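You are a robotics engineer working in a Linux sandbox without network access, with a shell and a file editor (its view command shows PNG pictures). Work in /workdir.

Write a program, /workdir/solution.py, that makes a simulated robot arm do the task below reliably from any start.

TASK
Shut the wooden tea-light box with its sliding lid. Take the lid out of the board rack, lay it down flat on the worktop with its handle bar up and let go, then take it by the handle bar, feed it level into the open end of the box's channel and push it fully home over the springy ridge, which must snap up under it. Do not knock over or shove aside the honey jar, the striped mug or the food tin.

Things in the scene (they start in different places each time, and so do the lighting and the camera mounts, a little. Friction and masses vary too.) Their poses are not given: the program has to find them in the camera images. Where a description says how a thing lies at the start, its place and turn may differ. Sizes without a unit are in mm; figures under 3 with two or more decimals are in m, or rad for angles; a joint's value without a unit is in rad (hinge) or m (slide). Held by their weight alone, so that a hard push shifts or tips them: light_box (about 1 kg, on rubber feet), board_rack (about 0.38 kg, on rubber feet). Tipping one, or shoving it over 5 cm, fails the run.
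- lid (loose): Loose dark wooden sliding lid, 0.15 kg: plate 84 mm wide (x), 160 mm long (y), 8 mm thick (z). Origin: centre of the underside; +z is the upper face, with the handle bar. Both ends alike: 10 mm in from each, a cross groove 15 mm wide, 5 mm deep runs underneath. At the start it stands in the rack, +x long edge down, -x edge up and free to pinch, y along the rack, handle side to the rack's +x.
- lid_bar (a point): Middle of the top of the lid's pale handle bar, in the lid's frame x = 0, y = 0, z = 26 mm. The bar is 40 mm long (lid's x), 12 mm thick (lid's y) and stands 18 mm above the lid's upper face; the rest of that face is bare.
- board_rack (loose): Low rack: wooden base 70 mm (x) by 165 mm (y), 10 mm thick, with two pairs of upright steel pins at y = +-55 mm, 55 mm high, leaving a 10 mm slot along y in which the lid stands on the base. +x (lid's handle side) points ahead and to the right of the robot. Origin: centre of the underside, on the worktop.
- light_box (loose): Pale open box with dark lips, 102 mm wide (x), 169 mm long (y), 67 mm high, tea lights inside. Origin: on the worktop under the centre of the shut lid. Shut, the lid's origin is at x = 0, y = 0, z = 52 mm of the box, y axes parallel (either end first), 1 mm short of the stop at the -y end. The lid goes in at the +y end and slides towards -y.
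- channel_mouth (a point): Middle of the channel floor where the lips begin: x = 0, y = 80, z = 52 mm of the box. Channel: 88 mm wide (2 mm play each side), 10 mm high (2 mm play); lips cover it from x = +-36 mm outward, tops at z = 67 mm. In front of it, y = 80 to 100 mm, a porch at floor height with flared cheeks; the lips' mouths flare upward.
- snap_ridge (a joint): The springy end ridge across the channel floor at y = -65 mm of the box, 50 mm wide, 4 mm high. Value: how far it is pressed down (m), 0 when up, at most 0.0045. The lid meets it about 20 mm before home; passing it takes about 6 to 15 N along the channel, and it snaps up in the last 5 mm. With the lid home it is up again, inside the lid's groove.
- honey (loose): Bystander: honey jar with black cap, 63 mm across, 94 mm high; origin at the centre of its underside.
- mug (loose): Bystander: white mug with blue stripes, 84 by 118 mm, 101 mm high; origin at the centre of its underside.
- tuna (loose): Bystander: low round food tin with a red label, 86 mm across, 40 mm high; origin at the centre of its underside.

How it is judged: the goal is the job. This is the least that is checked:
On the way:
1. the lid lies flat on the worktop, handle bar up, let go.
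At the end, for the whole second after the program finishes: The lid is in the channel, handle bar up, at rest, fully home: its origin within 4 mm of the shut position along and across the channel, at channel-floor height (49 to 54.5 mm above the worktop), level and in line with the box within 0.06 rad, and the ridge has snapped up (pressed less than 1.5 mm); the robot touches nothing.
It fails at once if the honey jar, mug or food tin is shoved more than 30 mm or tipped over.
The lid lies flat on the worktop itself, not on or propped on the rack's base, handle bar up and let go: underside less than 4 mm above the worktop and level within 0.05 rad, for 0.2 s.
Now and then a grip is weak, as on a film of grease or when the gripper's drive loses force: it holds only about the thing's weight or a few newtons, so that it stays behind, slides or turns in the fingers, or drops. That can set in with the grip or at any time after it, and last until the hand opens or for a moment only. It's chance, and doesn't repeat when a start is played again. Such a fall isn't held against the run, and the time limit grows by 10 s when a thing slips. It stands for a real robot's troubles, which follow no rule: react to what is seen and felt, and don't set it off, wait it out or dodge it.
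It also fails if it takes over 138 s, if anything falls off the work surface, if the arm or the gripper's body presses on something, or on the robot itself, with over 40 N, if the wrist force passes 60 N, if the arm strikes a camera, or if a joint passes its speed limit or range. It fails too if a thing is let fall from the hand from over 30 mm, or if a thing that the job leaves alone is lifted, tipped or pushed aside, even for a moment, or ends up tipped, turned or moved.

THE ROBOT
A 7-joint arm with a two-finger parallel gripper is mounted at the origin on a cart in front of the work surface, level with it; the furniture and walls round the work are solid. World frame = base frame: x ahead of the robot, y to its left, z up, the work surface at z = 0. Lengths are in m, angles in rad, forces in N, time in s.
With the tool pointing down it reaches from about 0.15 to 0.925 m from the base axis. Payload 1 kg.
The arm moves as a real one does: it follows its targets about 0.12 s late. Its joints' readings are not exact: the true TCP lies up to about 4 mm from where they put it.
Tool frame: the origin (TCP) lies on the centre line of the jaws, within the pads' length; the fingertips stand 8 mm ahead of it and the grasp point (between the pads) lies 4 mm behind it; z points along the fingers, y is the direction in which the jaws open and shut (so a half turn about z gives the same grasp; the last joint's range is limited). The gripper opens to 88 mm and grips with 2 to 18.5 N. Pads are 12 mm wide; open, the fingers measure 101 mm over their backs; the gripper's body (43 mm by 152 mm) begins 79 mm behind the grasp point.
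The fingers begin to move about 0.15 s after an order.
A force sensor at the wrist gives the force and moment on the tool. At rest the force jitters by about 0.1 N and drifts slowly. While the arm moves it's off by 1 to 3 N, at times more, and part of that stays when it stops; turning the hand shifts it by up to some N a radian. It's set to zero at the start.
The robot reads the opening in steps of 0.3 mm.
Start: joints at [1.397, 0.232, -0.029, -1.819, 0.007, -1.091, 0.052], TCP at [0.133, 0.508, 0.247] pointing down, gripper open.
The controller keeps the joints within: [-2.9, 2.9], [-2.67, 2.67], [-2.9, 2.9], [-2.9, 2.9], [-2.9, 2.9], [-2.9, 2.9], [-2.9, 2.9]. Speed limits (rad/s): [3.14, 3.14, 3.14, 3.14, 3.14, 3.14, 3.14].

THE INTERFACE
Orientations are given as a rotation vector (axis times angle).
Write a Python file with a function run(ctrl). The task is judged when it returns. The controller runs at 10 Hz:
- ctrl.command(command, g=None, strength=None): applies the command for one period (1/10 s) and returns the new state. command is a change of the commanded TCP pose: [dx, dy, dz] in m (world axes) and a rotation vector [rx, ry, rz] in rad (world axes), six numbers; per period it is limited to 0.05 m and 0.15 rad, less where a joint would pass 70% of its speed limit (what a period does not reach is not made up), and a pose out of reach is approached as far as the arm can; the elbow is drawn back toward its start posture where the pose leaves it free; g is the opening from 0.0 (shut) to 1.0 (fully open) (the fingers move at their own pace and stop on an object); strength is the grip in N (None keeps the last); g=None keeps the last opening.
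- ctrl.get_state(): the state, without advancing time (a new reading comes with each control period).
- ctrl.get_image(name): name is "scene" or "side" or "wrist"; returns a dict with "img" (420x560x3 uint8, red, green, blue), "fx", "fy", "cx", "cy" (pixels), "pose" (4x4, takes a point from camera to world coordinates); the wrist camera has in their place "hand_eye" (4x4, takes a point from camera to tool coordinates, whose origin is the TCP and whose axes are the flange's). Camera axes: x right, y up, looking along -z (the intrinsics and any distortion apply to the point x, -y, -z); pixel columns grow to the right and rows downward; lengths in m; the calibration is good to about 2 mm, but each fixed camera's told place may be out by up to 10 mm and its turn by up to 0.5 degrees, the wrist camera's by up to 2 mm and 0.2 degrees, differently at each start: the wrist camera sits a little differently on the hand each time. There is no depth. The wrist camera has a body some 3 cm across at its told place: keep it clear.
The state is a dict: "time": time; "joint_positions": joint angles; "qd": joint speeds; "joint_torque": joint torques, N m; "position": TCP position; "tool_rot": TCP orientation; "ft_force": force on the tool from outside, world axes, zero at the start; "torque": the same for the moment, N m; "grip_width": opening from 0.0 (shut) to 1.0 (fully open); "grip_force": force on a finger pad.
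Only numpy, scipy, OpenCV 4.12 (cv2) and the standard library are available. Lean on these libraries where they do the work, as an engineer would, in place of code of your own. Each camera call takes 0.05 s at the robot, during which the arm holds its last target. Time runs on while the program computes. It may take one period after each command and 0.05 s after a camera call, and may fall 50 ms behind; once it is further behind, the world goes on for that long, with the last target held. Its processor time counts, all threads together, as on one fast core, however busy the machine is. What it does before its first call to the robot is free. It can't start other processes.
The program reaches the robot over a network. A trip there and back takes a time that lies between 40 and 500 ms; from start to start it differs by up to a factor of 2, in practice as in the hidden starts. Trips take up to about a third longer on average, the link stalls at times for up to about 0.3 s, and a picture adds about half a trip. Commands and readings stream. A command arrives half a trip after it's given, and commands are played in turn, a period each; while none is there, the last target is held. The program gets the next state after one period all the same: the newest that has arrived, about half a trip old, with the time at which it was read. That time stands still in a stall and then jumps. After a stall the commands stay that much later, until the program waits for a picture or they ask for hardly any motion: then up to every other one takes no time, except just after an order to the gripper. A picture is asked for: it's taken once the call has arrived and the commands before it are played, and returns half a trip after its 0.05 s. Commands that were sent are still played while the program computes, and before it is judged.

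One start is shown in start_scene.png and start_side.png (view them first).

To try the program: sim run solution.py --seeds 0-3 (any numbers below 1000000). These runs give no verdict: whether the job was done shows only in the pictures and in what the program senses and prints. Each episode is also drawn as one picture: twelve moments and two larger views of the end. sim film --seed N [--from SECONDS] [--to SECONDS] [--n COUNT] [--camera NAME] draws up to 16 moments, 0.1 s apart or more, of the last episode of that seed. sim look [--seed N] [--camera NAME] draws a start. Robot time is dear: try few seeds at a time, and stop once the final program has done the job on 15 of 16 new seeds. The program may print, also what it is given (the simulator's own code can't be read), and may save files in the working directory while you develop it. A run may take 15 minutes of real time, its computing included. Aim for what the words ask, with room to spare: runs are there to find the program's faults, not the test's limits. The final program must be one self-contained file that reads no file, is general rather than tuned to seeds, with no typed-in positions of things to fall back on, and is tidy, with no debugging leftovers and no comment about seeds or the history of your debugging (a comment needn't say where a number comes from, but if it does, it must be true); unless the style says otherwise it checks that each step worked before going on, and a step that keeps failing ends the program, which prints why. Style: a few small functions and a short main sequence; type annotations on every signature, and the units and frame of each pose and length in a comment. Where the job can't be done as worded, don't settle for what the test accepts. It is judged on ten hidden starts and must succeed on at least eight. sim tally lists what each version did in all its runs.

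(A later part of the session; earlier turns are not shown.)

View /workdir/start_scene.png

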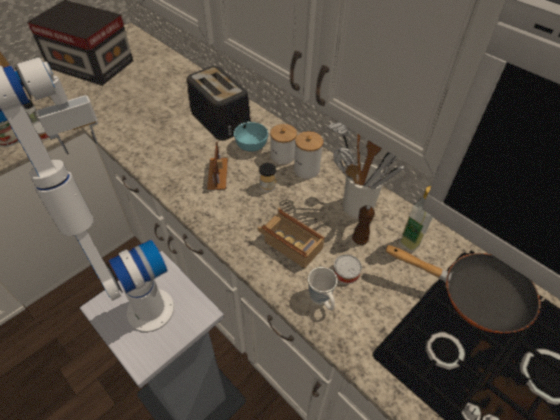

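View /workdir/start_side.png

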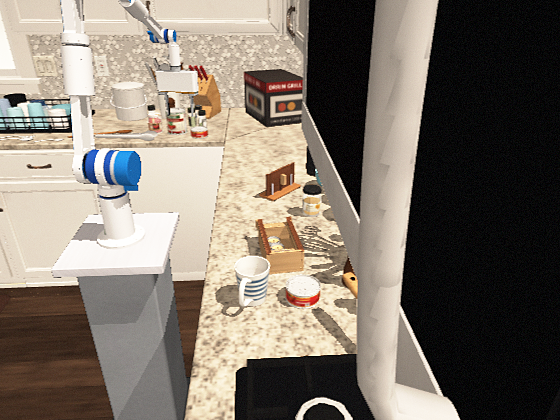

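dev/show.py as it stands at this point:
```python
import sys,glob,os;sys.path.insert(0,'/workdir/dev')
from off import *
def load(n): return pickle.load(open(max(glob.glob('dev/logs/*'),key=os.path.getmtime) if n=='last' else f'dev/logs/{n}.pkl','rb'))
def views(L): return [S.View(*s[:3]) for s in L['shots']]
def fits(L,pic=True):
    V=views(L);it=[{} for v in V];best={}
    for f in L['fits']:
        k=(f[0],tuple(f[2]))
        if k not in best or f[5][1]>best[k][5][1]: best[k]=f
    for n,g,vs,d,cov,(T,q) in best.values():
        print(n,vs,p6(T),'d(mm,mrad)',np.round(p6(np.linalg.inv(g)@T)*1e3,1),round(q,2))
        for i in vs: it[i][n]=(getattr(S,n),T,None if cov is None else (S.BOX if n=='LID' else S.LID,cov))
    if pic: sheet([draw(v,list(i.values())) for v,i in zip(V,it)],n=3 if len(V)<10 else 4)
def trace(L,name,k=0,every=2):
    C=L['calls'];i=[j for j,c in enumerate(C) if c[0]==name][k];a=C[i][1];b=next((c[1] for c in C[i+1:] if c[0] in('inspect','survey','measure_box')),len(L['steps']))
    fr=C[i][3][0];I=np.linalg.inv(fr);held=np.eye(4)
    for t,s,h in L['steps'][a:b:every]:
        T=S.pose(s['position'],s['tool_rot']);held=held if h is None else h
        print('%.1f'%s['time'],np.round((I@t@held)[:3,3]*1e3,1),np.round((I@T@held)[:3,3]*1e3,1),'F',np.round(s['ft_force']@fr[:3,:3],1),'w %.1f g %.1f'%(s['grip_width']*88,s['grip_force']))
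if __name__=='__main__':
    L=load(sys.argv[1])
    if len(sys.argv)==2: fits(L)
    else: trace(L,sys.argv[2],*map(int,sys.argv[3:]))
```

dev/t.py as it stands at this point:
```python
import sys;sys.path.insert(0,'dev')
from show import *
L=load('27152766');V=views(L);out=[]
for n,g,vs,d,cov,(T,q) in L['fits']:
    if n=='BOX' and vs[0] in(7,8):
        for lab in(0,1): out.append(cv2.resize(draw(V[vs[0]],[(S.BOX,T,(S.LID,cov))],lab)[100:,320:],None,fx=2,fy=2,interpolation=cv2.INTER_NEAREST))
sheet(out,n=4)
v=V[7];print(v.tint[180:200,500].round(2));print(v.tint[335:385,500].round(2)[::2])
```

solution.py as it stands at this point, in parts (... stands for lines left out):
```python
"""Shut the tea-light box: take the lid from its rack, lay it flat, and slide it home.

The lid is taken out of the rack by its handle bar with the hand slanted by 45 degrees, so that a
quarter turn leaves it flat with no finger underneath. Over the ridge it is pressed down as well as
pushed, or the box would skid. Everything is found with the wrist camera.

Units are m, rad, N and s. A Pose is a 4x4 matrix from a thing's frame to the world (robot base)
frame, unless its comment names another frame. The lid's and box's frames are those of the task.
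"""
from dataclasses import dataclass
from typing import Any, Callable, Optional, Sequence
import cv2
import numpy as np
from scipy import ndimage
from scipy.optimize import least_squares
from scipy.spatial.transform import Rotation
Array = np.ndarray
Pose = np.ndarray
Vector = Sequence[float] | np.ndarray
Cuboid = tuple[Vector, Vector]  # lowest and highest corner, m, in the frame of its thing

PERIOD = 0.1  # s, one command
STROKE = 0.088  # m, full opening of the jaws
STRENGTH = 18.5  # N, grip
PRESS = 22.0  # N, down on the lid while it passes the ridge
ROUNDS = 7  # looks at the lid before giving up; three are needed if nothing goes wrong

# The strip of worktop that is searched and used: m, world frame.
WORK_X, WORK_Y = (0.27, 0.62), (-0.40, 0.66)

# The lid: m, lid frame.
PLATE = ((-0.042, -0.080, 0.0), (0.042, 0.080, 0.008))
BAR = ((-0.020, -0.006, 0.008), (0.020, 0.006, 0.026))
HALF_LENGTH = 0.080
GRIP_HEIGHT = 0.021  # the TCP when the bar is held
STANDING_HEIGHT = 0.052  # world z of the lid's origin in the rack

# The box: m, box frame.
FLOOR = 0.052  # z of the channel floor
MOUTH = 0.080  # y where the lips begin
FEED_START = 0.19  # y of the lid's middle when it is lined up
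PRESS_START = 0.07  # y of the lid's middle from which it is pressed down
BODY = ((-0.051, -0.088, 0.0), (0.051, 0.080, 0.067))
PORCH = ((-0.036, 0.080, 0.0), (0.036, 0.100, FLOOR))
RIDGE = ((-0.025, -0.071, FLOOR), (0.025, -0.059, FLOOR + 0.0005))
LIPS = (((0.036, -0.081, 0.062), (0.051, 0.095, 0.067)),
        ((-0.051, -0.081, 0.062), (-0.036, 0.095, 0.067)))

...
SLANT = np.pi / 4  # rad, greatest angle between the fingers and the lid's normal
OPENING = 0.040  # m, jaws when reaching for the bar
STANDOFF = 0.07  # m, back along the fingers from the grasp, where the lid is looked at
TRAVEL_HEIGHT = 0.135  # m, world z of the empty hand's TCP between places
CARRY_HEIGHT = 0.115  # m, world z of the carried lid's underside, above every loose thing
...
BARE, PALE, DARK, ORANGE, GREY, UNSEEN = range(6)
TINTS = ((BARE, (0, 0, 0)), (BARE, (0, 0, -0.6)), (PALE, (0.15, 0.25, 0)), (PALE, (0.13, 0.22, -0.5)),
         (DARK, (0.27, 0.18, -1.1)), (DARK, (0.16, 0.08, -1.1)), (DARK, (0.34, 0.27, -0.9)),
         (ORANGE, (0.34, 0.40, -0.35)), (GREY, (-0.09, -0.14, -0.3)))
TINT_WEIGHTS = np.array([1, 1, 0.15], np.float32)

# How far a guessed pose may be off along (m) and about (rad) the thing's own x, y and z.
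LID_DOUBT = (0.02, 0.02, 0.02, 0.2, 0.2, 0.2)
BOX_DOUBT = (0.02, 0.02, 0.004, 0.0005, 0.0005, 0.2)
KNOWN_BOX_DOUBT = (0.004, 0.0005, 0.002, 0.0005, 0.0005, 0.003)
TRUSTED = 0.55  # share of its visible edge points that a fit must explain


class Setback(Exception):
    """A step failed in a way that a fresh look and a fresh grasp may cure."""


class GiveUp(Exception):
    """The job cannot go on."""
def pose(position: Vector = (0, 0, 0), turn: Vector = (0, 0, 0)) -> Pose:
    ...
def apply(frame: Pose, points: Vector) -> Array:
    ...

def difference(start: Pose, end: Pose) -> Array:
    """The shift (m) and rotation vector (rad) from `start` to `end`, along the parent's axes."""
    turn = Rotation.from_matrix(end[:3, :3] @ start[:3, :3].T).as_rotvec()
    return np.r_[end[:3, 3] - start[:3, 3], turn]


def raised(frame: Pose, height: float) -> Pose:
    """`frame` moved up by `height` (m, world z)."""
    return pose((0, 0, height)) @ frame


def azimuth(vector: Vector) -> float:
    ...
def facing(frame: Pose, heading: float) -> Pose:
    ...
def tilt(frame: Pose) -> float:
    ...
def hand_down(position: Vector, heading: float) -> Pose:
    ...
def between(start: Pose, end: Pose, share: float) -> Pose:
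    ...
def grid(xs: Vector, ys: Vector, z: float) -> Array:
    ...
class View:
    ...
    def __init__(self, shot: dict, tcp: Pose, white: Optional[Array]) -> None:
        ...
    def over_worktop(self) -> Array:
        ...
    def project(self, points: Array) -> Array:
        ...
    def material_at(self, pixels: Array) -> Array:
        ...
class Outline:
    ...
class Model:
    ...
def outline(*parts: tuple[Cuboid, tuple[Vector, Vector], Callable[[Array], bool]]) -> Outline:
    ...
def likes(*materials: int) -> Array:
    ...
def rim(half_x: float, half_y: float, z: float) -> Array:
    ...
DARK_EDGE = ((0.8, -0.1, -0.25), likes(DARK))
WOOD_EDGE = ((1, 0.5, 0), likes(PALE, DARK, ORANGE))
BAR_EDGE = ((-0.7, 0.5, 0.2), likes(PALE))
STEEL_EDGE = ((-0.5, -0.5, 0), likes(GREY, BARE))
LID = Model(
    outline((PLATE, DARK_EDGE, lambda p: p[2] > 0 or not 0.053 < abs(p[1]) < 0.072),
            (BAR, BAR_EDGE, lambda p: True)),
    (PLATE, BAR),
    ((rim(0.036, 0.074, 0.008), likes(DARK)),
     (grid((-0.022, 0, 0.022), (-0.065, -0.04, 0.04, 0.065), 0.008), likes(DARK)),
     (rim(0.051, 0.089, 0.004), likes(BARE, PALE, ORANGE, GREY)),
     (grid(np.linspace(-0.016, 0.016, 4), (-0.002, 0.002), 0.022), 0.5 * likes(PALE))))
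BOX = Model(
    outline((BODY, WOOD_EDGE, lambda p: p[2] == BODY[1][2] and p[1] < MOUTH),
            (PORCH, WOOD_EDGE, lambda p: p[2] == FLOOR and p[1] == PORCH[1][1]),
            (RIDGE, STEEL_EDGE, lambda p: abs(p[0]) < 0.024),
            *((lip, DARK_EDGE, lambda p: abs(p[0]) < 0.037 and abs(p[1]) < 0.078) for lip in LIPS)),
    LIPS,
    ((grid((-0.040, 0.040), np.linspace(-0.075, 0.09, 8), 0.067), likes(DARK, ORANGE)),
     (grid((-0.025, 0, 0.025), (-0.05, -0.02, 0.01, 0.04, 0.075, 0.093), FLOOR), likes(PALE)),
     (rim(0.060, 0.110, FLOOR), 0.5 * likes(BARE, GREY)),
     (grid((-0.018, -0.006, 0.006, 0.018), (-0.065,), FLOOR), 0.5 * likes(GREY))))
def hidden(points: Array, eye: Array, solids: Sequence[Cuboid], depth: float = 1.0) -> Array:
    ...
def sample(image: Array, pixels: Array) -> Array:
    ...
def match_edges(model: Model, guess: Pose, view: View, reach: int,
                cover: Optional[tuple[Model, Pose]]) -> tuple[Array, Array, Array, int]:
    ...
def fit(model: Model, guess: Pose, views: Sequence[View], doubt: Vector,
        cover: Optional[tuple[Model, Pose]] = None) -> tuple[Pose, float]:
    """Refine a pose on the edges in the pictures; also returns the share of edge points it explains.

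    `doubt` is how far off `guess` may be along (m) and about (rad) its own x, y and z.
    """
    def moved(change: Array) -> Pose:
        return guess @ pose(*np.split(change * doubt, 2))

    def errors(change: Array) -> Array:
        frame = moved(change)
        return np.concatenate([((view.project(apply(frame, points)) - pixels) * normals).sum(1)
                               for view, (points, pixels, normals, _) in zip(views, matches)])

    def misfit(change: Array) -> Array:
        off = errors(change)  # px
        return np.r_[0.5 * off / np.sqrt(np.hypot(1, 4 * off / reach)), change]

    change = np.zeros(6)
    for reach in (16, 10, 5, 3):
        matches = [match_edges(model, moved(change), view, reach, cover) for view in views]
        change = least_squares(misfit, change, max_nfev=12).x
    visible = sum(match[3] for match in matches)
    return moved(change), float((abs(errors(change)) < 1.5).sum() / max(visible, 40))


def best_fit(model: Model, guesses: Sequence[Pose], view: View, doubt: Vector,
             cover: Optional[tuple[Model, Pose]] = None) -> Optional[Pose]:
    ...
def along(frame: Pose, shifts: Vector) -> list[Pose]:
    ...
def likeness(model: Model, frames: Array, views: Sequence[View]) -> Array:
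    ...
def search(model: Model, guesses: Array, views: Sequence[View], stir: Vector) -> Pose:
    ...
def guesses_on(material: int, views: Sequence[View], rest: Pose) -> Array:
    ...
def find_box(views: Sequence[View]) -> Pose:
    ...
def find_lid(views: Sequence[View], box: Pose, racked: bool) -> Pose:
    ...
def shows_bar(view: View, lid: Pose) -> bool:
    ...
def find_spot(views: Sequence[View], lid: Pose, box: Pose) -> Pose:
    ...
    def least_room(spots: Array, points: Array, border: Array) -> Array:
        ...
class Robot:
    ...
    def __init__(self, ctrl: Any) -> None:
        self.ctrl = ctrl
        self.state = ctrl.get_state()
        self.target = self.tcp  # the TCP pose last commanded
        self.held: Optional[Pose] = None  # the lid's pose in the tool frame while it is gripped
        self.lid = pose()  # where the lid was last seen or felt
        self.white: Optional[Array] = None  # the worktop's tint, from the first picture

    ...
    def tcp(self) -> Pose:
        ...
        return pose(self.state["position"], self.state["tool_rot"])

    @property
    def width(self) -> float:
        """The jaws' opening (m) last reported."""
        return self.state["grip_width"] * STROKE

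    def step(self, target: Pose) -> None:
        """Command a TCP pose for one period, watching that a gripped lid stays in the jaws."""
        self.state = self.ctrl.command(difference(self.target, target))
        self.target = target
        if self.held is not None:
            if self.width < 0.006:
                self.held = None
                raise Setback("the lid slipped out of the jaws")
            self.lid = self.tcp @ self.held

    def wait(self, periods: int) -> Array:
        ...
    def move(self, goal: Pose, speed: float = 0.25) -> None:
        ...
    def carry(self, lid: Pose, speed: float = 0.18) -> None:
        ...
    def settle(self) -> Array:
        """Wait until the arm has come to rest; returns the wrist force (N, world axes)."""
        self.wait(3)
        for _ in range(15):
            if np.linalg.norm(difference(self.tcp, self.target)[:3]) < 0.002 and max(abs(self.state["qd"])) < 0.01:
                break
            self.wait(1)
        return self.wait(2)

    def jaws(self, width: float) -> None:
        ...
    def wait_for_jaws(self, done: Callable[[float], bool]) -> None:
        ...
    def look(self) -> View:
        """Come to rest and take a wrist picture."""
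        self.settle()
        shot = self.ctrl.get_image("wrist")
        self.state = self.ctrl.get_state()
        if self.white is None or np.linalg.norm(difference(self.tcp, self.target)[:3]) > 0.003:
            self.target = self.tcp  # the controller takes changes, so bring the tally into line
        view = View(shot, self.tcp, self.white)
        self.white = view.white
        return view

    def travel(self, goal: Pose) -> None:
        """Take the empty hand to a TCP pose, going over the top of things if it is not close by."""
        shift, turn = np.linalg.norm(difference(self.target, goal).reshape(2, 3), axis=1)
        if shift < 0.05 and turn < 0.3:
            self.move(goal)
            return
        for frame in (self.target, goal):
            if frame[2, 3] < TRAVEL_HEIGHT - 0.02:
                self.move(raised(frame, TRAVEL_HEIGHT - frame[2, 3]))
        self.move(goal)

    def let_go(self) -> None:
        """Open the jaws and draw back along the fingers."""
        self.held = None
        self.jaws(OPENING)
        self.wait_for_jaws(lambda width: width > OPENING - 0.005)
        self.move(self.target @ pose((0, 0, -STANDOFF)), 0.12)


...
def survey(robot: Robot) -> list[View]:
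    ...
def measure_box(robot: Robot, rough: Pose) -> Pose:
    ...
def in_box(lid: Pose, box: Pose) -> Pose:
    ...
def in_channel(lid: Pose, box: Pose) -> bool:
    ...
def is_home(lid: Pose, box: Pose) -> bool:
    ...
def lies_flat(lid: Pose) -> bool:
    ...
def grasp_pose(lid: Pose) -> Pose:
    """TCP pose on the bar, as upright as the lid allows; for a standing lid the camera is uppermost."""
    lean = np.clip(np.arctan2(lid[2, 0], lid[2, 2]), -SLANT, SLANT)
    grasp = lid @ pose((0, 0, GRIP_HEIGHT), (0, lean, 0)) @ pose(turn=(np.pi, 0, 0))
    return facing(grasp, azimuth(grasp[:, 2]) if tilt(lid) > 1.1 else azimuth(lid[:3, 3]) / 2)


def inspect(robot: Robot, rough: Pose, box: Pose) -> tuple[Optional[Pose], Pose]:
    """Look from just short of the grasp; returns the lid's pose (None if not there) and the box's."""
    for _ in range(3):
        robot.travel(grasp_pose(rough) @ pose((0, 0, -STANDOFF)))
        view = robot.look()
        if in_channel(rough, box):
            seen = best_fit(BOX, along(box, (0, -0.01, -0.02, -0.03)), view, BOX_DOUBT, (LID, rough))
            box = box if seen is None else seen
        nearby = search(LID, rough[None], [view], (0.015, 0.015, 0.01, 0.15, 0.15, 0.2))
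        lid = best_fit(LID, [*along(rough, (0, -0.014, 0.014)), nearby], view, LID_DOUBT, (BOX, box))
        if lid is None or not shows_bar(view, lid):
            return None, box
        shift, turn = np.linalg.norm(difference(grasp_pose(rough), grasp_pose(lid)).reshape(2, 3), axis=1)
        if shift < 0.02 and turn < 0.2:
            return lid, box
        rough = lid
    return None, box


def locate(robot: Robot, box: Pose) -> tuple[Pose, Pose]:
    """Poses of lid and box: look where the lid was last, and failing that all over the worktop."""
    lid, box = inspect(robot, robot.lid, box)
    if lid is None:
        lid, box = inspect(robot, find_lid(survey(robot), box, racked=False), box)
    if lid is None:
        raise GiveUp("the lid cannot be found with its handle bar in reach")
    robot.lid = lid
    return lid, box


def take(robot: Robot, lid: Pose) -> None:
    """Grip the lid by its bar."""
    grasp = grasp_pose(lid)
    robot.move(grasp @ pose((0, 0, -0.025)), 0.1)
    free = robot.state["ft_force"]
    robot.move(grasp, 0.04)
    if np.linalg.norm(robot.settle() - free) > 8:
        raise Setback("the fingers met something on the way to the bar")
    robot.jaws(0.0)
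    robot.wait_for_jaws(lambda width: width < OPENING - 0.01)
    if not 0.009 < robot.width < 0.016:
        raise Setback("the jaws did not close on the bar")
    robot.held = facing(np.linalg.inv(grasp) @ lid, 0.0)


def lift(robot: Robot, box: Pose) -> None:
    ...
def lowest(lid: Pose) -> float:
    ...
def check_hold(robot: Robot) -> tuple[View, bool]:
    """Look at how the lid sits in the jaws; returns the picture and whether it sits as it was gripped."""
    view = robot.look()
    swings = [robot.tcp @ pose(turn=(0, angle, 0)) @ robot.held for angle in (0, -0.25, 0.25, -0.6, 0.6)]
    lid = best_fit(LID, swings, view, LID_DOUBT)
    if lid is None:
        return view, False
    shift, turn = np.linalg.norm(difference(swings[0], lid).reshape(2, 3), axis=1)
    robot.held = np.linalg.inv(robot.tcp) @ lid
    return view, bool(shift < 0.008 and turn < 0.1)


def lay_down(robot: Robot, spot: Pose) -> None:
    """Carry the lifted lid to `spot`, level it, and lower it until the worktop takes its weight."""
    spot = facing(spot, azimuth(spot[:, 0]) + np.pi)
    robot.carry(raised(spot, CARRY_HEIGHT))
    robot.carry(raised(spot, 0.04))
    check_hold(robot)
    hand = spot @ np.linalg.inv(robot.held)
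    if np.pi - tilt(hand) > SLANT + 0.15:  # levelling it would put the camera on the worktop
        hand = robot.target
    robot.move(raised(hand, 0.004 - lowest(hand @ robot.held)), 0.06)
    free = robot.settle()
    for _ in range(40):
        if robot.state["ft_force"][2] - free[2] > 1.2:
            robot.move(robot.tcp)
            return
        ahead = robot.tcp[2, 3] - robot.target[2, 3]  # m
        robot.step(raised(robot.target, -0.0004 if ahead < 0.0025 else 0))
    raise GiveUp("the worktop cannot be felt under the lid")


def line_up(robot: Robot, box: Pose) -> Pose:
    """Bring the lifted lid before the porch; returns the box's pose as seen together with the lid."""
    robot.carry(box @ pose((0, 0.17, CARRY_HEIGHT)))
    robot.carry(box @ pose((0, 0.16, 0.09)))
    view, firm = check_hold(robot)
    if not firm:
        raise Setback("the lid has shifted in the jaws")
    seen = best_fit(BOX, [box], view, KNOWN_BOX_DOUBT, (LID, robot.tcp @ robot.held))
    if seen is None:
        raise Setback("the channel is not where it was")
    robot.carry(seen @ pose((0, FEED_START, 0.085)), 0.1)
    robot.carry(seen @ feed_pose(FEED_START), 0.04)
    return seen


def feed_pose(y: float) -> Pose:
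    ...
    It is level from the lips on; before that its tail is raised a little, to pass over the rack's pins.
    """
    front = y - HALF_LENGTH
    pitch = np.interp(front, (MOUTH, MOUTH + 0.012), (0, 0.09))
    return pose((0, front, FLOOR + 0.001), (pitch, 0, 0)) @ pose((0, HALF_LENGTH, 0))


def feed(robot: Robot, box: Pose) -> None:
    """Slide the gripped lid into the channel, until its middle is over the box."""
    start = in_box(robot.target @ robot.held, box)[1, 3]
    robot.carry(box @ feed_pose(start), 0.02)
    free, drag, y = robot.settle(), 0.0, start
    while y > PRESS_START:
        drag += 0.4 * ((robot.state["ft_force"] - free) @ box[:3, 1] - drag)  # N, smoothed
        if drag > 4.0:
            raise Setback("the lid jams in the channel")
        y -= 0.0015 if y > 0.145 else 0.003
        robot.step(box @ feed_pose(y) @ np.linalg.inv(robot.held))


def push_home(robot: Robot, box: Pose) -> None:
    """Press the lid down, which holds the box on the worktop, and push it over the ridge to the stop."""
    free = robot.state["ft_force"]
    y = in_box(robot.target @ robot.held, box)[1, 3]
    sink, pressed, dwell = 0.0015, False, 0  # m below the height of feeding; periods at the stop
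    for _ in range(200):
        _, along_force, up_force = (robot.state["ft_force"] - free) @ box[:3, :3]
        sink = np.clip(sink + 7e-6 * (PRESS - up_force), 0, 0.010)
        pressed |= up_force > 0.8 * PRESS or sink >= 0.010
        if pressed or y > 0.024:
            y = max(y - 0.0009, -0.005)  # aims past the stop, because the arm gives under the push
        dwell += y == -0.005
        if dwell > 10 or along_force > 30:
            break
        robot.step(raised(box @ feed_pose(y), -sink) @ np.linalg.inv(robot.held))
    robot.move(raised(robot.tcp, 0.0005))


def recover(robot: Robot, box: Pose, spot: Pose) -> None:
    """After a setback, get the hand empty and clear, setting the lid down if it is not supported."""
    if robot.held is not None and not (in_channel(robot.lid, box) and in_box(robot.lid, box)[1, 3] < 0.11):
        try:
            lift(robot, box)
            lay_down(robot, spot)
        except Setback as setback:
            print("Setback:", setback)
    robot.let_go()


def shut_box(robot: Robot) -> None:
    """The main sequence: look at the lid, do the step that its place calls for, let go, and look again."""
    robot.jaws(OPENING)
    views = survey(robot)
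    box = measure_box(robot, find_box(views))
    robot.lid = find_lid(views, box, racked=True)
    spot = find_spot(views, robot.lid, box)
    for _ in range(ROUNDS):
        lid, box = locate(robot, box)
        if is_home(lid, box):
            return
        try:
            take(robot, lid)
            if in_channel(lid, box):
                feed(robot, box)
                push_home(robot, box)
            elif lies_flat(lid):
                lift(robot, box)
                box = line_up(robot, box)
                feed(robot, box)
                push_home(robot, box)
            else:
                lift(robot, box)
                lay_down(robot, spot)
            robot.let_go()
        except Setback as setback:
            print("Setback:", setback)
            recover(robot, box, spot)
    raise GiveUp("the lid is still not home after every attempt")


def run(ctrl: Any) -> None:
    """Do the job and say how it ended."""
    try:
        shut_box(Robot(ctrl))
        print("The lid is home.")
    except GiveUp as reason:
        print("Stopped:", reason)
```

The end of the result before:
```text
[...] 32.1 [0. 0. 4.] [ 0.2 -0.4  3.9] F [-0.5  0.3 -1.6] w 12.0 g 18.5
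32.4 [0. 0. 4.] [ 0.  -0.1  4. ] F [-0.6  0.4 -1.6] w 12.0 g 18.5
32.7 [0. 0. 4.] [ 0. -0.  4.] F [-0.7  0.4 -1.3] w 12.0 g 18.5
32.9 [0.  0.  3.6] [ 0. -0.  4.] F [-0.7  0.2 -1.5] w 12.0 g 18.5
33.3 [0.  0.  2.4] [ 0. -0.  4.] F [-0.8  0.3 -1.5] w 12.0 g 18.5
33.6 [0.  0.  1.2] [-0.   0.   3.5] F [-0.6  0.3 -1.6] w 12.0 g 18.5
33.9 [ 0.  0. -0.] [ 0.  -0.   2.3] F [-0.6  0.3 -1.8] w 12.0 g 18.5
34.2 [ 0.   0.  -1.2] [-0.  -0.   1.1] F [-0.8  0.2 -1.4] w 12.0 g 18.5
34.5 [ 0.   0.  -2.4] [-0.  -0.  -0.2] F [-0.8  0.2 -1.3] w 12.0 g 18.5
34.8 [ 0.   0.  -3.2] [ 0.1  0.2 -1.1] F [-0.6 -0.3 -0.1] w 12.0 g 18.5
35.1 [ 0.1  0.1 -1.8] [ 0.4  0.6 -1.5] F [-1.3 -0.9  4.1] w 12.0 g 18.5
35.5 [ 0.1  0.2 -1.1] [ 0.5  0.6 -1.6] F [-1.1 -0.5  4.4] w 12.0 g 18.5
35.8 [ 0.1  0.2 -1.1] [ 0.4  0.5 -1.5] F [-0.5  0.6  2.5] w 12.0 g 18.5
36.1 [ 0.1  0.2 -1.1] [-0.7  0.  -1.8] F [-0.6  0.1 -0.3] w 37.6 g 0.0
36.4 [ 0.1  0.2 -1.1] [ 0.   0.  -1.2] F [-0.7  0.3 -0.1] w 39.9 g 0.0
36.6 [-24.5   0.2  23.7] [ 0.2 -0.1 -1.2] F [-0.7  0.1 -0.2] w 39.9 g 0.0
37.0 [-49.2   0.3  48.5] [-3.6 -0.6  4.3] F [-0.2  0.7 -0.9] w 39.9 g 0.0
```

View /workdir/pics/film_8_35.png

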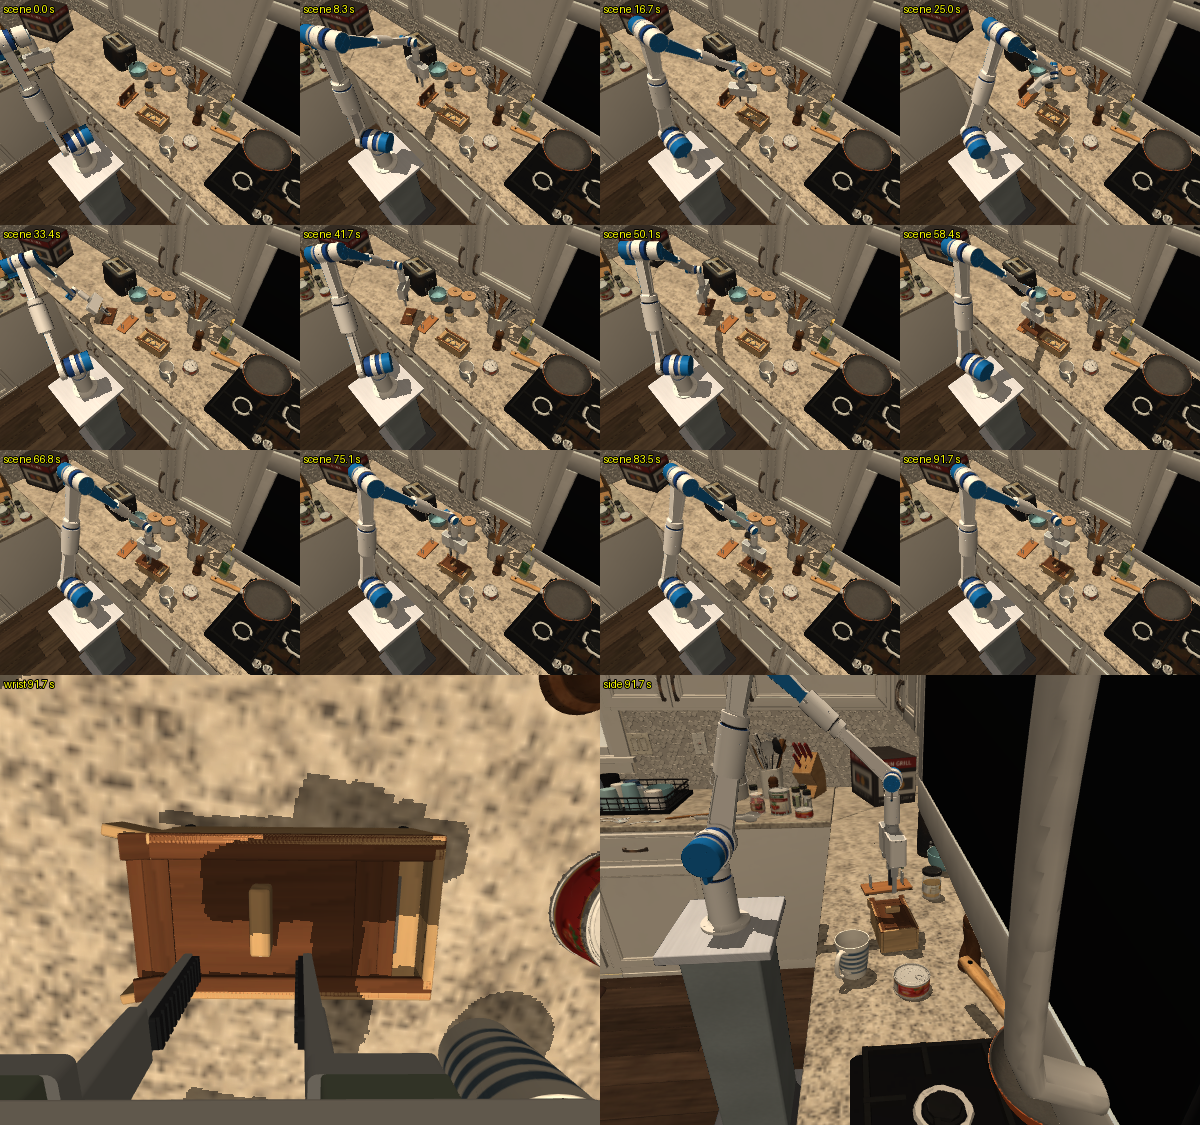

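```bash
cd /workdir; python3 - <<'E'
s=open('solution.py').read()
def rep(a,b):
    global s
    assert s.count(a)==1,a
    s=s.replace(a,b)
def span(a,b,new):
    global s
    i=s.index(a);j=s.index(b,i) if b else len(s)
    s=s[:i]+new+s[j:]
rep('''Over the ridge it is pressed down as well as
pushed, or the box would skid. Everything is found with the wrist camera.''','''The ridge can take more force than the box's
feet hold, so the lid crosses it pressed down and in one brisk stroke, against the box's inertia.
Everything is found with the wrist camera.''')
rep('PRESS = 22.0','PRESS = 20.0')
rep('''        self.white: Optional[Array] = None''','''        self.free = np.zeros(3)  # N, world axes: the force reading at the last picture, touching nothing
        self.white: Optional[Array] = None''')
rep('''    def step(self, target''','''    @property
    def force(self) -> Array:
        """The contact force (N, world axes) last reported."""
        return self.state["ft_force"] - self.free

    def step(self, target''')
rep('''        self.settle()
        shot =''','''        self.free = self.settle()
        shot =''')
rep('''    free = robot.state["ft_force"]
    robot.move(grasp, 0.04)
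    if np.linalg.norm(robot.settle() - free) > 8:''','''    robot.move(grasp, 0.04)
    if np.linalg.norm(robot.settle() - robot.free) > 8:''')
span('def feed(','def recover','''def feed(robot: Robot, box: Pose) -> None:
    """Slide the gripped lid into the channel, until its middle is over the box."""
    y, drag = in_box(robot.target @ robot.held, box)[1, 3], 0.0
    while y > RUN_UP + 0.012:
        drag += 0.4 * (robot.force @ box[:3, 1] - drag)  # N, smoothed
        if drag > 3.8:
            raise Setback("the lid jams in the channel")
        y -= 0.0015 if y > 0.145 else 0.003
        robot.step(box @ feed_pose(y) @ np.linalg.inv(robot.held))


def push_home(robot: Robot, box: Pose) -> None:
    """Press the lid down, then shove it over the ridge and ease it up to the stop."""
    def aim(y: float) -> None:
        robot.step(box @ pose((aside, 0, -sink)) @ feed_pose(y) @ np.linalg.inv(robot.held))

    y = in_box(robot.target @ robot.held, box)[1, 3]
    needs_run_up = y > 0.011  # further in, the lid already rides on top of the ridge
    aside, sink = 0.0, 0.002  # m, offsets of the target that make the arm press straight down
    for _ in range(60):
        across, _, up = robot.force @ box[:3, :3]
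        aside = np.clip(aside + 5e-5 * across, -0.006, 0.006)
        sink = np.clip(sink + 1.1e-5 * (PRESS - up), 0, 0.011)
        if needs_run_up:
            y += np.clip(RUN_UP - y, -0.0005, 0.002)
        aim(y)
        if up > 0.85 * PRESS and (y > RUN_UP - 0.001 or not needs_run_up):
            break
    if needs_run_up:
        for y in (0.045, 0.022, -0.002):
            aim(y)
    for y in np.linspace(y, -0.006, 8):  # past the stop, because the arm gives under the push
        aim(y)
    robot.wait(10)
    robot.move(raised(robot.tcp, 0.0005))


''')
rep('PRESS_START = 0.07  # y of the lid\'s middle from which it is pressed down','RUN_UP = 0.058  # y of the lid\'s middle from which it is shoved home')
rep('''            if in_channel(lid, box):
                feed''','''            if in_channel(lid, box):
                robot.carry(box @ feed_pose(in_box(lid, box)[1, 3]))
                feed''')
open('solution.py','w').write(s)
E
echo "TMAX=80" > dev/x2.py; python3 dev/mk.py dev/x2.py; sim run dev/w.py --seeds 35 | grep -v '^      *\(File\|~\|\^\)'; python3 dev/show.py last push_home 0 1
```

```text
seed 35: ran (81.73 s, 1.31 s of it while the program computed)
  peaks (forces smoothed over 0.04 s; joint_speed as a share of its limit): {'wrist_N': 40.16, 'joint_speed': 0.66}
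  printed:
      lid [486.3 196.8  51.2] tilt 1.582 in box [   42.6   263.8    52.8  1287.1 -1167.6  1263.9] box [474.2 -70.1  -1.6]
      lid [437.4 341.4  -1.8] tilt 0.010 in box [   10.6   413.     -0.2     9.7    -4.1 -1067. ] box [474.2 -70.1  -1.6]
      lid [477.3 -71.3  52.9] tilt 0.028 in box [ 13.7   4.9  75.9  -1.4 -27.5   2.2] box [464.2 -77.7 -23.1]
    Traceback (most recent call last):
    KeyError: 'time'
    
    log 33844534 survey@0 measure_box@12 inspect@15 take@21 lift@24 lay_down@25 inspect@37 take@44 lift@49 line_up@50 feed@56 push_home@61 inspect@68 take@70 lift@74 lay_down@74 !KeyError('time')@80
seed 35 drawn, picture: /workdir/pics/film_9_35.png
1 run
61.3 [-0.  69.2 50.8] [ 0.1 84.5 53. ] F [ 0.2  0.6 -1.8] w 11.6 g 18.5
61.4 [ 0.  68.7 50.6] [ 0.  80.8 53. ] F [-0.6  0.5 -1.7] w 11.6 g 18.5
61.5 [ 0.  68.2 50.3] [ 0.  79.3 53. ] F [-0.8  0.2 -2. ] w 11.6 g 18.5
61.6 [-0.  67.7 50.1] [ 0.  76.3 53. ] F [-0.4  0.1 -1.9] w 11.6 g 18.5
61.7 [-0.  67.2 49.9] [ 0.  72.3 53. ] F [-0.8  0.8 -1.3] w 11.6 g 18.5
61.8 [-0.  66.7 49.7] [-0.1 69.6 52.3] F [-0.1  0.3 -1.4] w 11.6 g 18.5
61.9 [ 0.  66.2 49.4] [ 0.3 68.9 51.6] F [-1.   1.5  4.1] w 11.6 g 18.5
62.0 [-0.  65.7 49.3] [ 1.  68.2 51.6] F [-1.1  1.9  5.7] w 11.6 g 18.5
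62.1 [-0.1 65.2 49.1] [ 1.3 67.7 51.6] F [-1.2  1.6  6.3] w 11.6 g 18.5
62.2 [-0.1 64.7 49. ] [ 1.5 67.1 51.6] F [-1.1  1.9  7.2] w 11.6 g 18.5
62.3 [-0.1 64.2 48.9] [ 1.8 66.5 51.6] F [-1.   2.2  7.7] w 11.6 g 18.5
62.4 [-0.1 63.7 48.8] [ 1.9 66.2 51.6] F [-1.3  2.4  8.9] w 11.6 g 18.5
62.5 [-0.2 63.2 48.7] [ 2.2 65.8 51.6] F [-1.4  2.4  9.6] w 11.6 g 18.5
62.6 [-0.2 62.7 48.6] [ 2.4 65.3 51.6] F [-1.3  2.4 10.2] w 11.6 g 18.5
62.7 [-0.3 62.2 48.5] [ 2.6 64.9 51.6] F [-1.3  2.7 10.6] w 11.6 g 18.5
62.8 [-0.3 61.7 48.4] [ 2.8 64.5 51.6] F [-1.5  2.7 11.1] w 11.6 g 18.5
62.9 [-0.4 61.2 48.3] [ 2.9 64.1 51.6] F [-1.5  3.1 11.5] w 11.6 g 18.5
63.0 [-0.4 60.7 48.2] [ 3.  63.8 51.6] F [-1.6  3.3 12.3] w 11.6 g 18.5
63.1 [-0.5 60.2 48.2] [ 3.  63.6 51.6] F [-1.7  3.4 12.8] w 11.6 g 18.5
63.2 [-0.5 59.7 48.1] [ 3.  63.2 51.6] F [-1.8  3.8 13.5] w 11.6 g 18.5
63.3 [-0.6 59.2 48. ] [ 3.  62.8 51.6] F [-1.9  3.8 13.7] w 11.6 g 18.5
63.4 [-0.7 58.7 48. ] [ 3.1 62.3 51.6] F [-1.8  4.1 14.3] w 11.6 g 18.5
63.5 [-0.7 58.2 47.9] [ 3.1 61.9 51.5] F [-2.2  4.2 14.6] w 11.6 g 18.5
63.6 [-0.8 58.  47.9] [ 3.1 61.3 51.5] F [-2.1  4.4 15. ] w 11.6 g 18.5
63.7 [-0.9 58.  47.9] [ 3.1 60.8 51.5] F [-2.6  4.1 15.6] w 11.6 g 18.5
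63.8 [-1.  58.  47.8] [ 3.1 60.3 51.5] F [-2.2  4.3 15.7] w 11.6 g 18.5
63.9 [-1.  45.  47.8] [ 3.1 59.9 51.5] F [-2.4  4.2 15.7] w 11.6 g 18.5
63.9 [-1.  22.  47.8] [ 3.1 59.8 51.5] F [-2.2  4.4 15.8] w 11.6 g 18.5
64.0 [-1.  -2.  47.8] [ 3.1 59.3 51.5] F [-2.5  4.4 16. ] w 11.6 g 18.5
64.1 [-1.  -2.  47.8] [ 3.1 58.9 51.5] F [-2.5  4.7 16.6] w 11.6 g 18.5
64.3 [-1.  -2.6 47.8] [ 3.2 56.8 51.5] F [-2.8  4.7 17.8] w 11.6 g 18.5
64.4 [-1.  -3.1 47.8] [ 3.4 39.9 51.5] F [-3.9  6.2 18.9] w 11.6 g 18.6
64.5 [-1.  -3.7 47.8] [ 3.6 19.2 51.5] F [-4.5  9.1 20.4] w 11.6 g 18.6
64.6 [-1.  -4.3 47.8] [ 3.9  5.1 51.8] F [-3.6  5.2 20.7] w 11.6 g 18.5
64.7 [-1.  -4.9 47.8] [ 3.8 -1.6 51.5] F [-1.1  3.9 14.5] w 11.6 g 18.5
64.8 [-1.  -5.4 47.8] [ 3.9 -2.  51.5] F [-1.1  6.1 15.5] w 11.6 g 18.5
64.9 [-1.  -6.  47.8] [ 3.9 -2.  51.5] F [-1.3  6.5 15.9] w 11.6 g 18.5
65.0 [-1.  -6.  47.8] [ 3.9 -2.  51.5] F [-1.6  7.1 16.5] w 11.6 g 18.5
65.1 [-1.  -6.  47.8] [ 3.9 -2.  51.5] F [-1.7  7.9 17.2] w 11.6 g 18.5
65.2 [-1.  -6.  47.8] [ 3.9 -2.  51.5] F [-2.   8.5 17.8] w 11.6 g 18.5
65.3 [-1.  -6.  47.8] [ 3.9 -2.  51.5] F [-2.4  9.4 18.6] w 11.6 g 18.5
65.4 [-1.  -6.  47.8] [ 3.9 -2.  51.5] F [-2.5  9.7 19.2] w 11.6 g 18.5
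65.5 [-1.  -6.  47.8] [ 3.9 -2.  51.5] F [-2.7  9.8 20. ] w 11.6 g 18.5
65.6 [-1.  -6.  47.8] [ 3.9 -2.  51.5] F [-2.7  9.9 20.6] w 11.6 g 18.5
65.7 [-1.  -6.  47.8] [ 3.9 -2.  51.5] F [-3.1 10.1 21.2] w 11.6 g 18.5
65.8 [-1.  -6.  47.8] [ 3.9 -2.  51.5] F [-3.  10.1 21.3] w 11.6 g 18.5
65.9 [-1.  -6.  47.8] [ 3.9 -2.  51.5] F [-3.4 10.2 22.2] w 11.6 g 18.5
66.0 [-0.6 -5.6 48.2] [ 3.9 -2.  51.5] F [-3.5 10.2 22.7] w 11.6 g 18.5
66.1 [ 0.7 -4.6 49.3] [ 3.9 -2.  51.5] F [-3.7 10.3 23.2] w 11.6 g 18.5
66.2 [ 2.2 -3.4 50.5] [ 3.9 -2.  51.5] F [-3.7 10.2 23.4] w 11.6 g 18.5
66.2 [ 3.4 -2.4 51.6] [ 3.9 -2.  51.4] F [-4.  10.3 23.7] w 11.6 g 18.5
66.3 [ 3.9 -2.  52. ] [ 3.9 -2.  51.4] F [-3.9 10.2 24.2] w 11.6 g 18.5
66.6 [ 3.9 -2.  52. ] [ 3.9 -2.  51.5] F [-3.3  7.4 17.1] w 11.6 g 18.5
66.7 [ 3.9 -2.  52. ] [ 3.9 -2.  51.6] F [-2.1  4.6 10.5] w 11.6 g 18.5
66.8 [ 3.9 -2.  52. ] [ 3.9 -2.  51.6] F [-1.6  3.5  6.7] w 11.6 g 18.5
66.9 [ 3.9 -2.  52. ] [ 3.9 -1.9 51.6] F [-1.5  3.1  5.9] w 11.6 g 18.5
67.0 [ 3.9 -2.  52. ] [ 4.  -2.2 51.5] F [-0.1  0.4 -0.2] w 13.0 g 0.0
67.1 [ 3.9 -2.  52. ] [ 3.8 -2.9 51.5] F [-0.2  0.2 -0.3] w 27.6 g 0.0
67.2 [ 3.9 -2.  52. ] [ 3.7 -3.1 51.5] F [-0.4  0.2  0.1] w 38.2 g 0.0
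67.2 [ 3.9 -2.  52. ] [ 3.7 -3.1 51.5] F [-0.4  0.2 -0.1] w 38.9 g 0.0
67.3 [ 3.9 -2.  52. ] [ 3.9 -2.7 51.5] F [-0.5  0.3 -0.3] w 39.9 g 0.0
67.4 [ 3.9 -2.  52. ] [ 4.1 -2.5 51.8] F [-0.3  0.2 -0.2] w 39.9 g 0.0
67.6 [ 3.9 -2.  52. ] [ 4.3 -2.3 52.1] F [-0.4  0.3 -0.2] w 39.9 g 0.0
67.7 [ 3.9 -2.  52. ] [ 4.1 -2.2 52. ] F [-0.2  0.2 -0.1] w 39.9 g 0.0
67.8 [ 3.8 -2.  56.7] [ 4.  -2.1 52. ] F [-0.3  0.2 -0.2] w 39.9 g 0.0
67.9 [ 3.7 -2.1 69.5] [ 4.  -2.1 52. ] F [-0.2  0.3 -0.2] w 39.9 g 0.0
68.0 [ 3.6 -2.1 87. ] [ 3.9 -2.1 52. ] F [-0.2  0.3 -0.1] w 39.9 g 0.0
68.1 [  3.4  -2.1 104.5] [ 3.9 -2.  52. ] F [-0.3  0.2 -0.2] w 39.9 g 0.0
68.2 [  3.3  -2.2 117.3] [ 3.9 -2.  52.3] F [-0.1  0.4 -0.3] w 39.9 g 0.0
68.3 [  3.2  -2.2 122. ] [ 2.7 -1.8 54.4] F [-0.   0.3 -0.6] w 39.9 g 0.0
```

```bash
cd /workdir; cat > dev/t.py <<'E'
import sys;sys.path.insert(0,'dev')
from show import *
L=load('33844534');V=views(L);out=[]
for n,g,vs,d,cov,(T,q) in L['fits']:
    if vs[0]==8:
        print(n,p6(T),q)
        if n=='BOX' and not out:
          for X in(g,T):
            for lab in(0,1): out.append(cv2.resize(draw(V[8],[(S.BOX,X,(S.LID,cov))],lab)[100:340,50:480],None,fx=2,fy=2,interpolation=cv2.INTER_NEAREST))
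sheet(out,n=2)
E
python3 dev/t.py
```

View /workdir/dev/m.png

```text
BOX [ 0.4753 -0.0698 -0.0013 -0.      0.      0.1169] 0.9368421052631579
BOX [ 0.4642 -0.0777 -0.0231 -0.      0.      0.1134] 0.9375
BOX [ 0.478  -0.087  -0.0005 -0.      0.      0.1165] 0.46774193548387094
BOX [ 0.4798 -0.1028 -0.0004 -0.      0.      0.1206] 0.38636363636363635
LID [ 0.4772 -0.0713  0.0524  0.0026 -0.0247  0.1155] 0.6411764705882353
LID [ 0.4773 -0.0713  0.0529  0.0001 -0.0276  0.1156] 0.6647398843930635
LID [ 0.4761 -0.0619  0.0566  0.3696  0.1274  0.0946] 0.4166666666666667
LID [ 0.4776 -0.0699  0.0676  0.1022  0.2093  0.1147] 0.49710982658959535
```

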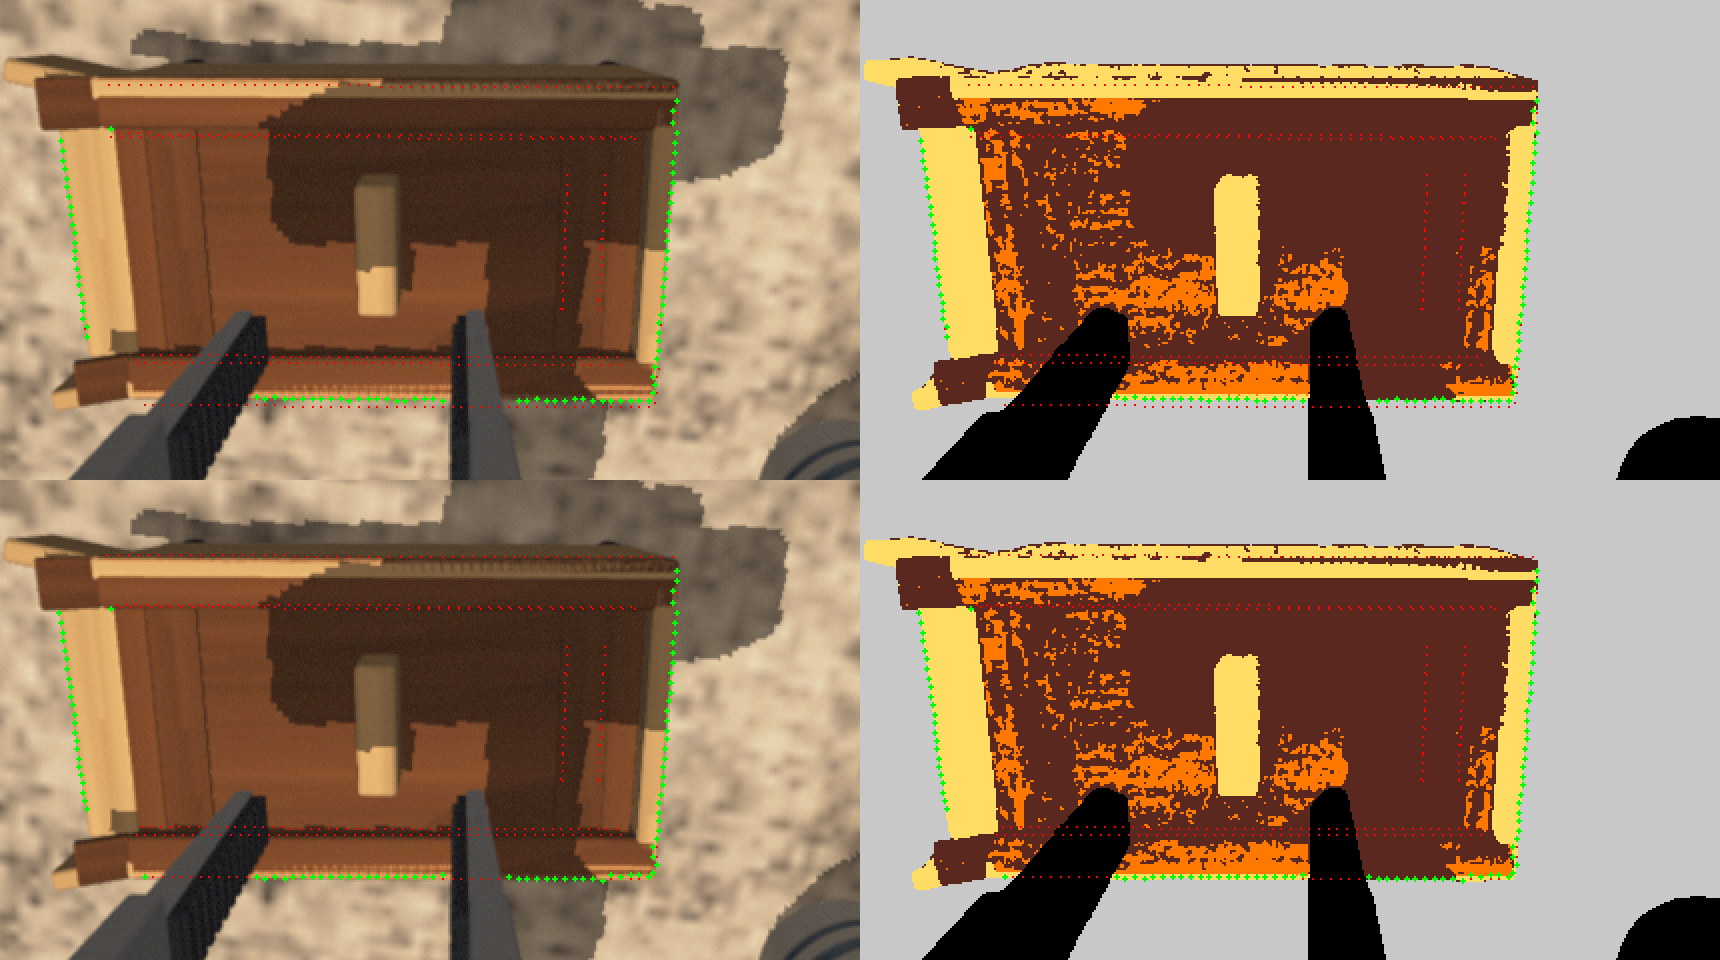

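```bash
cd /workdir; python3 - <<'E'
s=open('solution.py').read()
def rep(a,b):
    global s
    assert s.count(a)==1,a
    s=s.replace(a,b)
def span(a,b,new):
    global s
    i=s.index(a);j=s.index(b,i) if b else len(s)
    s=s[:i]+new+s[j:]
rep('''    visible = sum(match[3] for match in matches)
    return moved(change), float(''','''    if max(abs(change)) > 3:
        return guess, 0.0
    visible = sum(match[3] for match in matches)
    return moved(change), float(''')
rep('''KNOWN_BOX_DOUBT = (0.004, 0.0005, 0.002, 0.0005, 0.0005, 0.003)
''','''KNOWN_BOX_DOUBT = (0.004, 0.0005, 0.002, 0.0005, 0.0005, 0.003)
SKID_DOUBT = (0.005, 0.005, 0.0007, 0.0005, 0.0005, 0.05)  # a box that was pushed
CHANNEL_DOUBT = (0.002, 0.01, 0.001, 0.01, 0.005, 0.01)  # a lid under the lips
''')
span('def inspect','def locate','''def see_in_channel(view: View, rough: Pose, box: Pose) -> tuple[Optional[Pose], Pose]:
    """Poses of a lid that was in the channel (None if it is not) and of the box, which may have skidded."""
    skidded = best_fit(BOX, along(box, (0, -0.008, -0.016, -0.024)), view, SKID_DOUBT, (LID, rough))
    box = box if skidded is None else skidded
    guess = box @ pose((0, in_box(rough, box)[1, 3], FLOOR))
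    return best_fit(LID, along(guess, (0, 0.012, 0.024, 0.036)), view, CHANNEL_DOUBT, (BOX, box)), box


def inspect(robot: Robot, rough: Pose, box: Pose) -> tuple[Optional[Pose], Pose]:
    """Look from just short of the grasp; returns the lid's pose (None if not there) and the box's."""
    for _ in range(3):
        robot.travel(grasp_pose(rough) @ pose((0, 0, -STANDOFF)))
        view = robot.look()
        lid, box = see_in_channel(view, rough, box) if in_channel(rough, box) else (None, box)
        if lid is None:
            nearby = search(LID, rough[None], [view], (0.015, 0.015, 0.01, 0.15, 0.15, 0.2))
            lid = best_fit(LID, [rough, nearby], view, LID_DOUBT, (BOX, box))
        if lid is None or not shows_bar(view, lid):
            return None, box
        shift, turn = distance(grasp_pose(rough), grasp_pose(lid))
        if shift < 0.02 and turn < 0.2:
            return lid, box
        rough = lid
    return None, box


''')
rep('''def raised(''','''def distance(start: Pose, end: Pose) -> Array:
    """How far apart two poses are, as (m, rad)."""
    return np.linalg.norm(difference(start, end).reshape(2, 3), axis=1)


def raised(''')
span('    def move(','    def carry','''    def move(self, goal: Pose, speed: float = 0.25, limit: float = 14.0) -> None:
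        """Send a smooth straight move to a TCP pose at a mean `speed` (m/s), without waiting for it.

        The move is taken back if the contact force passes `limit` (N).
        """
        start = self.target
        shift, turn = sum(distance(between(start, goal, s), between(start, goal, s + 0.25)) for s in np.arange(4) / 4)
        periods = int(max(shift / speed, turn / 0.8, 0.4) / PERIOD) + 1
        for share in (1 - np.cos(np.linspace(0, np.pi, periods + 1)[1:])) / 2:
            self.step(between(start, goal, share))
            if np.linalg.norm(self.force) > limit:
                self.relax()
                raise Setback("the hand met something in its way")

    def relax(self) -> None:
        """Stop pushing, by aiming at where the TCP is."""
        self.move(raised(self.tcp, 0.0005), limit=np.inf)
        self.wait(3)

''')
rep("if np.linalg.norm(difference(self.tcp, self.target)[:3]) < 0.002 and","if distance(self.tcp, self.target)[0] < 0.002 and")
rep("np.linalg.norm(difference(self.tcp, self.target)[:3]) > 0.003","distance(self.tcp, self.target)[0] > 0.003")
rep("np.linalg.norm(difference(self.target, goal).reshape(2, 3), axis=1)","distance(self.target, goal)")
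rep("np.linalg.norm(difference(swings[0], lid).reshape(2, 3), axis=1)","distance(swings[0], lid)")
rep("self.move(self.target @ pose((0, 0, -STANDOFF)), 0.12)","self.move(self.target @ pose((0, 0, -STANDOFF)), 0.12, limit=np.inf)")
rep("            robot.move(robot.tcp)\n","            robot.relax()\n")
rep('''    robot.wait(10)
    robot.move(raised(robot.tcp, 0.0005))''','''    robot.wait(7)
    robot.relax()''')
rep("np.linspace(y, -0.006, 8)","np.linspace(y, -0.005, 7)")
rep('''    aside, sink = 0.0, 0.002 ''','''    aside, sink = 0.0, 0.0025 ''')
rep('''        aside = np.clip(aside + 5e-5 * across, -0.006, 0.006)
''','''        aside = np.clip(aside + 5e-5 * across - 0.07 * in_box(robot.lid, box)[0, 3], -0.007, 0.007)
''')
rep("if up > 0.85 * PRESS","if up > 0.9 * PRESS")
span('''        lid, box = locate(robot, box)
        if is_home''','    raise GiveUp("the lid is still','''        try:
            lid, box = locate(robot, box)
            if is_home(lid, box):
                return
            take(robot, lid)
            if in_channel(lid, box):
                feed(robot, box)
                push_home(robot, box)
            elif lies_flat(lid):
                lift(robot, box)
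                box = line_up(robot, box)
                feed(robot, box)
                push_home(robot, box)
            else:
                lift(robot, box)
                lay_down(robot, spot)
            robot.let_go()
        except Setback as setback:
            print("Setback:", setback)
            recover(robot, box, spot)
''')
rep('''    y, drag = in_box(robot.target @ robot.held, box)[1, 3], 0.0
''','''    y, drag = in_box(robot.target @ robot.held, box)[1, 3], 0.0
    robot.carry(box @ feed_pose(y), 0.04)
''')
rep('''    robot.carry(seen @ feed_pose(FEED_START), 0.04)
''','')
rep("except GiveUp as reason","except (GiveUp, Setback) as reason")
open('solution.py','w').write(s)
E
cat > dev/col.py <<'E'
import sys;sys.path.insert(0,'dev')
from show import *
import matplotlib; matplotlib.use('Agg'); import matplotlib.pyplot as plt
E
cat > dev/col.py <<'E'
import sys;sys.path.insert(0,'dev')
from show import *
np.set_printoptions(precision=2)
for n in sys.argv[1:]:
    L=load(n);V=views(L);done=set()
    if len(V)<6: continue
    rack=[f for f in L['fits'] if f[0]=='LID' and f[2]==[4]];rack=max(rack,key=lambda f:f[5][1])[5][0]
    P=S.apply(rack,np.array([(.042,y,z) for y in np.linspace(-.075,.075,30) for z in(-.025,-.018,.022,.03)]))
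    def rep(tag,v,P):
        uv=v.project(P);m=v.material_at(uv);t=S.sample(v.tint,uv[None])[0][m!=5]
        if len(t)<20:return
        t=t[np.argsort(t[:,2])];k=len(t)//5;print(n,tag,np.median(t[:k],0),np.median(t[-k:],0),np.bincount(m,minlength=6)[:5])
    for i in(1,4): rep(f'rack{i}',V[i],P)
    for f in sorted(L['fits'],key=lambda f:-f[5][1]):
        if f[0]=='LID' and len(f[2])==1 and f[2][0] not in done and f[5][1]>.6:
            done.add(f[2][0]);rep(f'   lid{f[2][0]}',V[f[2][0]],S.apply(f[5][0],S.grid(np.linspace(-.03,.03,9),np.r_[-.07:-.02:.005,.02:.07:.005],.008)))
E
python3 dev/col.py 27152766 33844534
```

```text
27152766 rack1 [ 0.28  0.16 -1.5 ] [ 0.34  0.42 -0.31] [ 0  0 67 53  0]
27152766 rack4 [ 0.29  0.15 -1.45] [ 0.33  0.41 -0.3 ] [ 0  6 60 48  0]
27152766    lid7 [ 0.28  0.14 -1.36] [ 0.35  0.28 -0.81] [  0   0 169   0   0]
27152766    lid6 [ 0.28  0.15 -1.38] [ 0.35  0.29 -0.81] [  0   0 173   1   0]
27152766    lid5 [ 0.32  0.21 -1.02] [ 0.35  0.28 -0.73] [  0   0 180   0   0]
27152766    lid10 [ 0.28  0.16 -1.38] [ 0.35  0.28 -0.83] [  0   0 175   0   0]
27152766    lid4 [ 0.29  0.14 -1.48] [ 0.24  0.11 -1.35] [  4   0 165   0  11]
33844534 rack1 [ 0.31  0.38 -0.82] [ 0.34  0.47 -0.29] [  0   2   3 115   0]
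33844534 rack4 [ 0.32  0.18 -1.62] [ 0.34  0.47 -0.25] [ 0  6 60 48  0]
33844534    lid5 [ 0.3   0.19 -1.26] [ 0.38  0.32 -0.67] [  0   0 167  11   0]
33844534    lid6 [ 0.33  0.24 -1.44] [ 0.39  0.36 -0.79] [  0   0 139  33   0]
33844534    lid7 [ 0.31  0.19 -1.34] [ 0.38  0.33 -0.73] [  0   0 161   9   0]
33844534    lid4 [ 0.32  0.18 -1.68] [ 0.27  0.1  -1.47] [  3   0 169   0   8]
33844534    lid9 [ 0.31  0.19 -1.44] [ 0.38  0.33 -0.87] [  0   0 164   4   0]
33844534    lid8 [ 0.31  0.22 -1.44] [ 0.38  0.35 -0.79] [  0   0 152  23   0]
```

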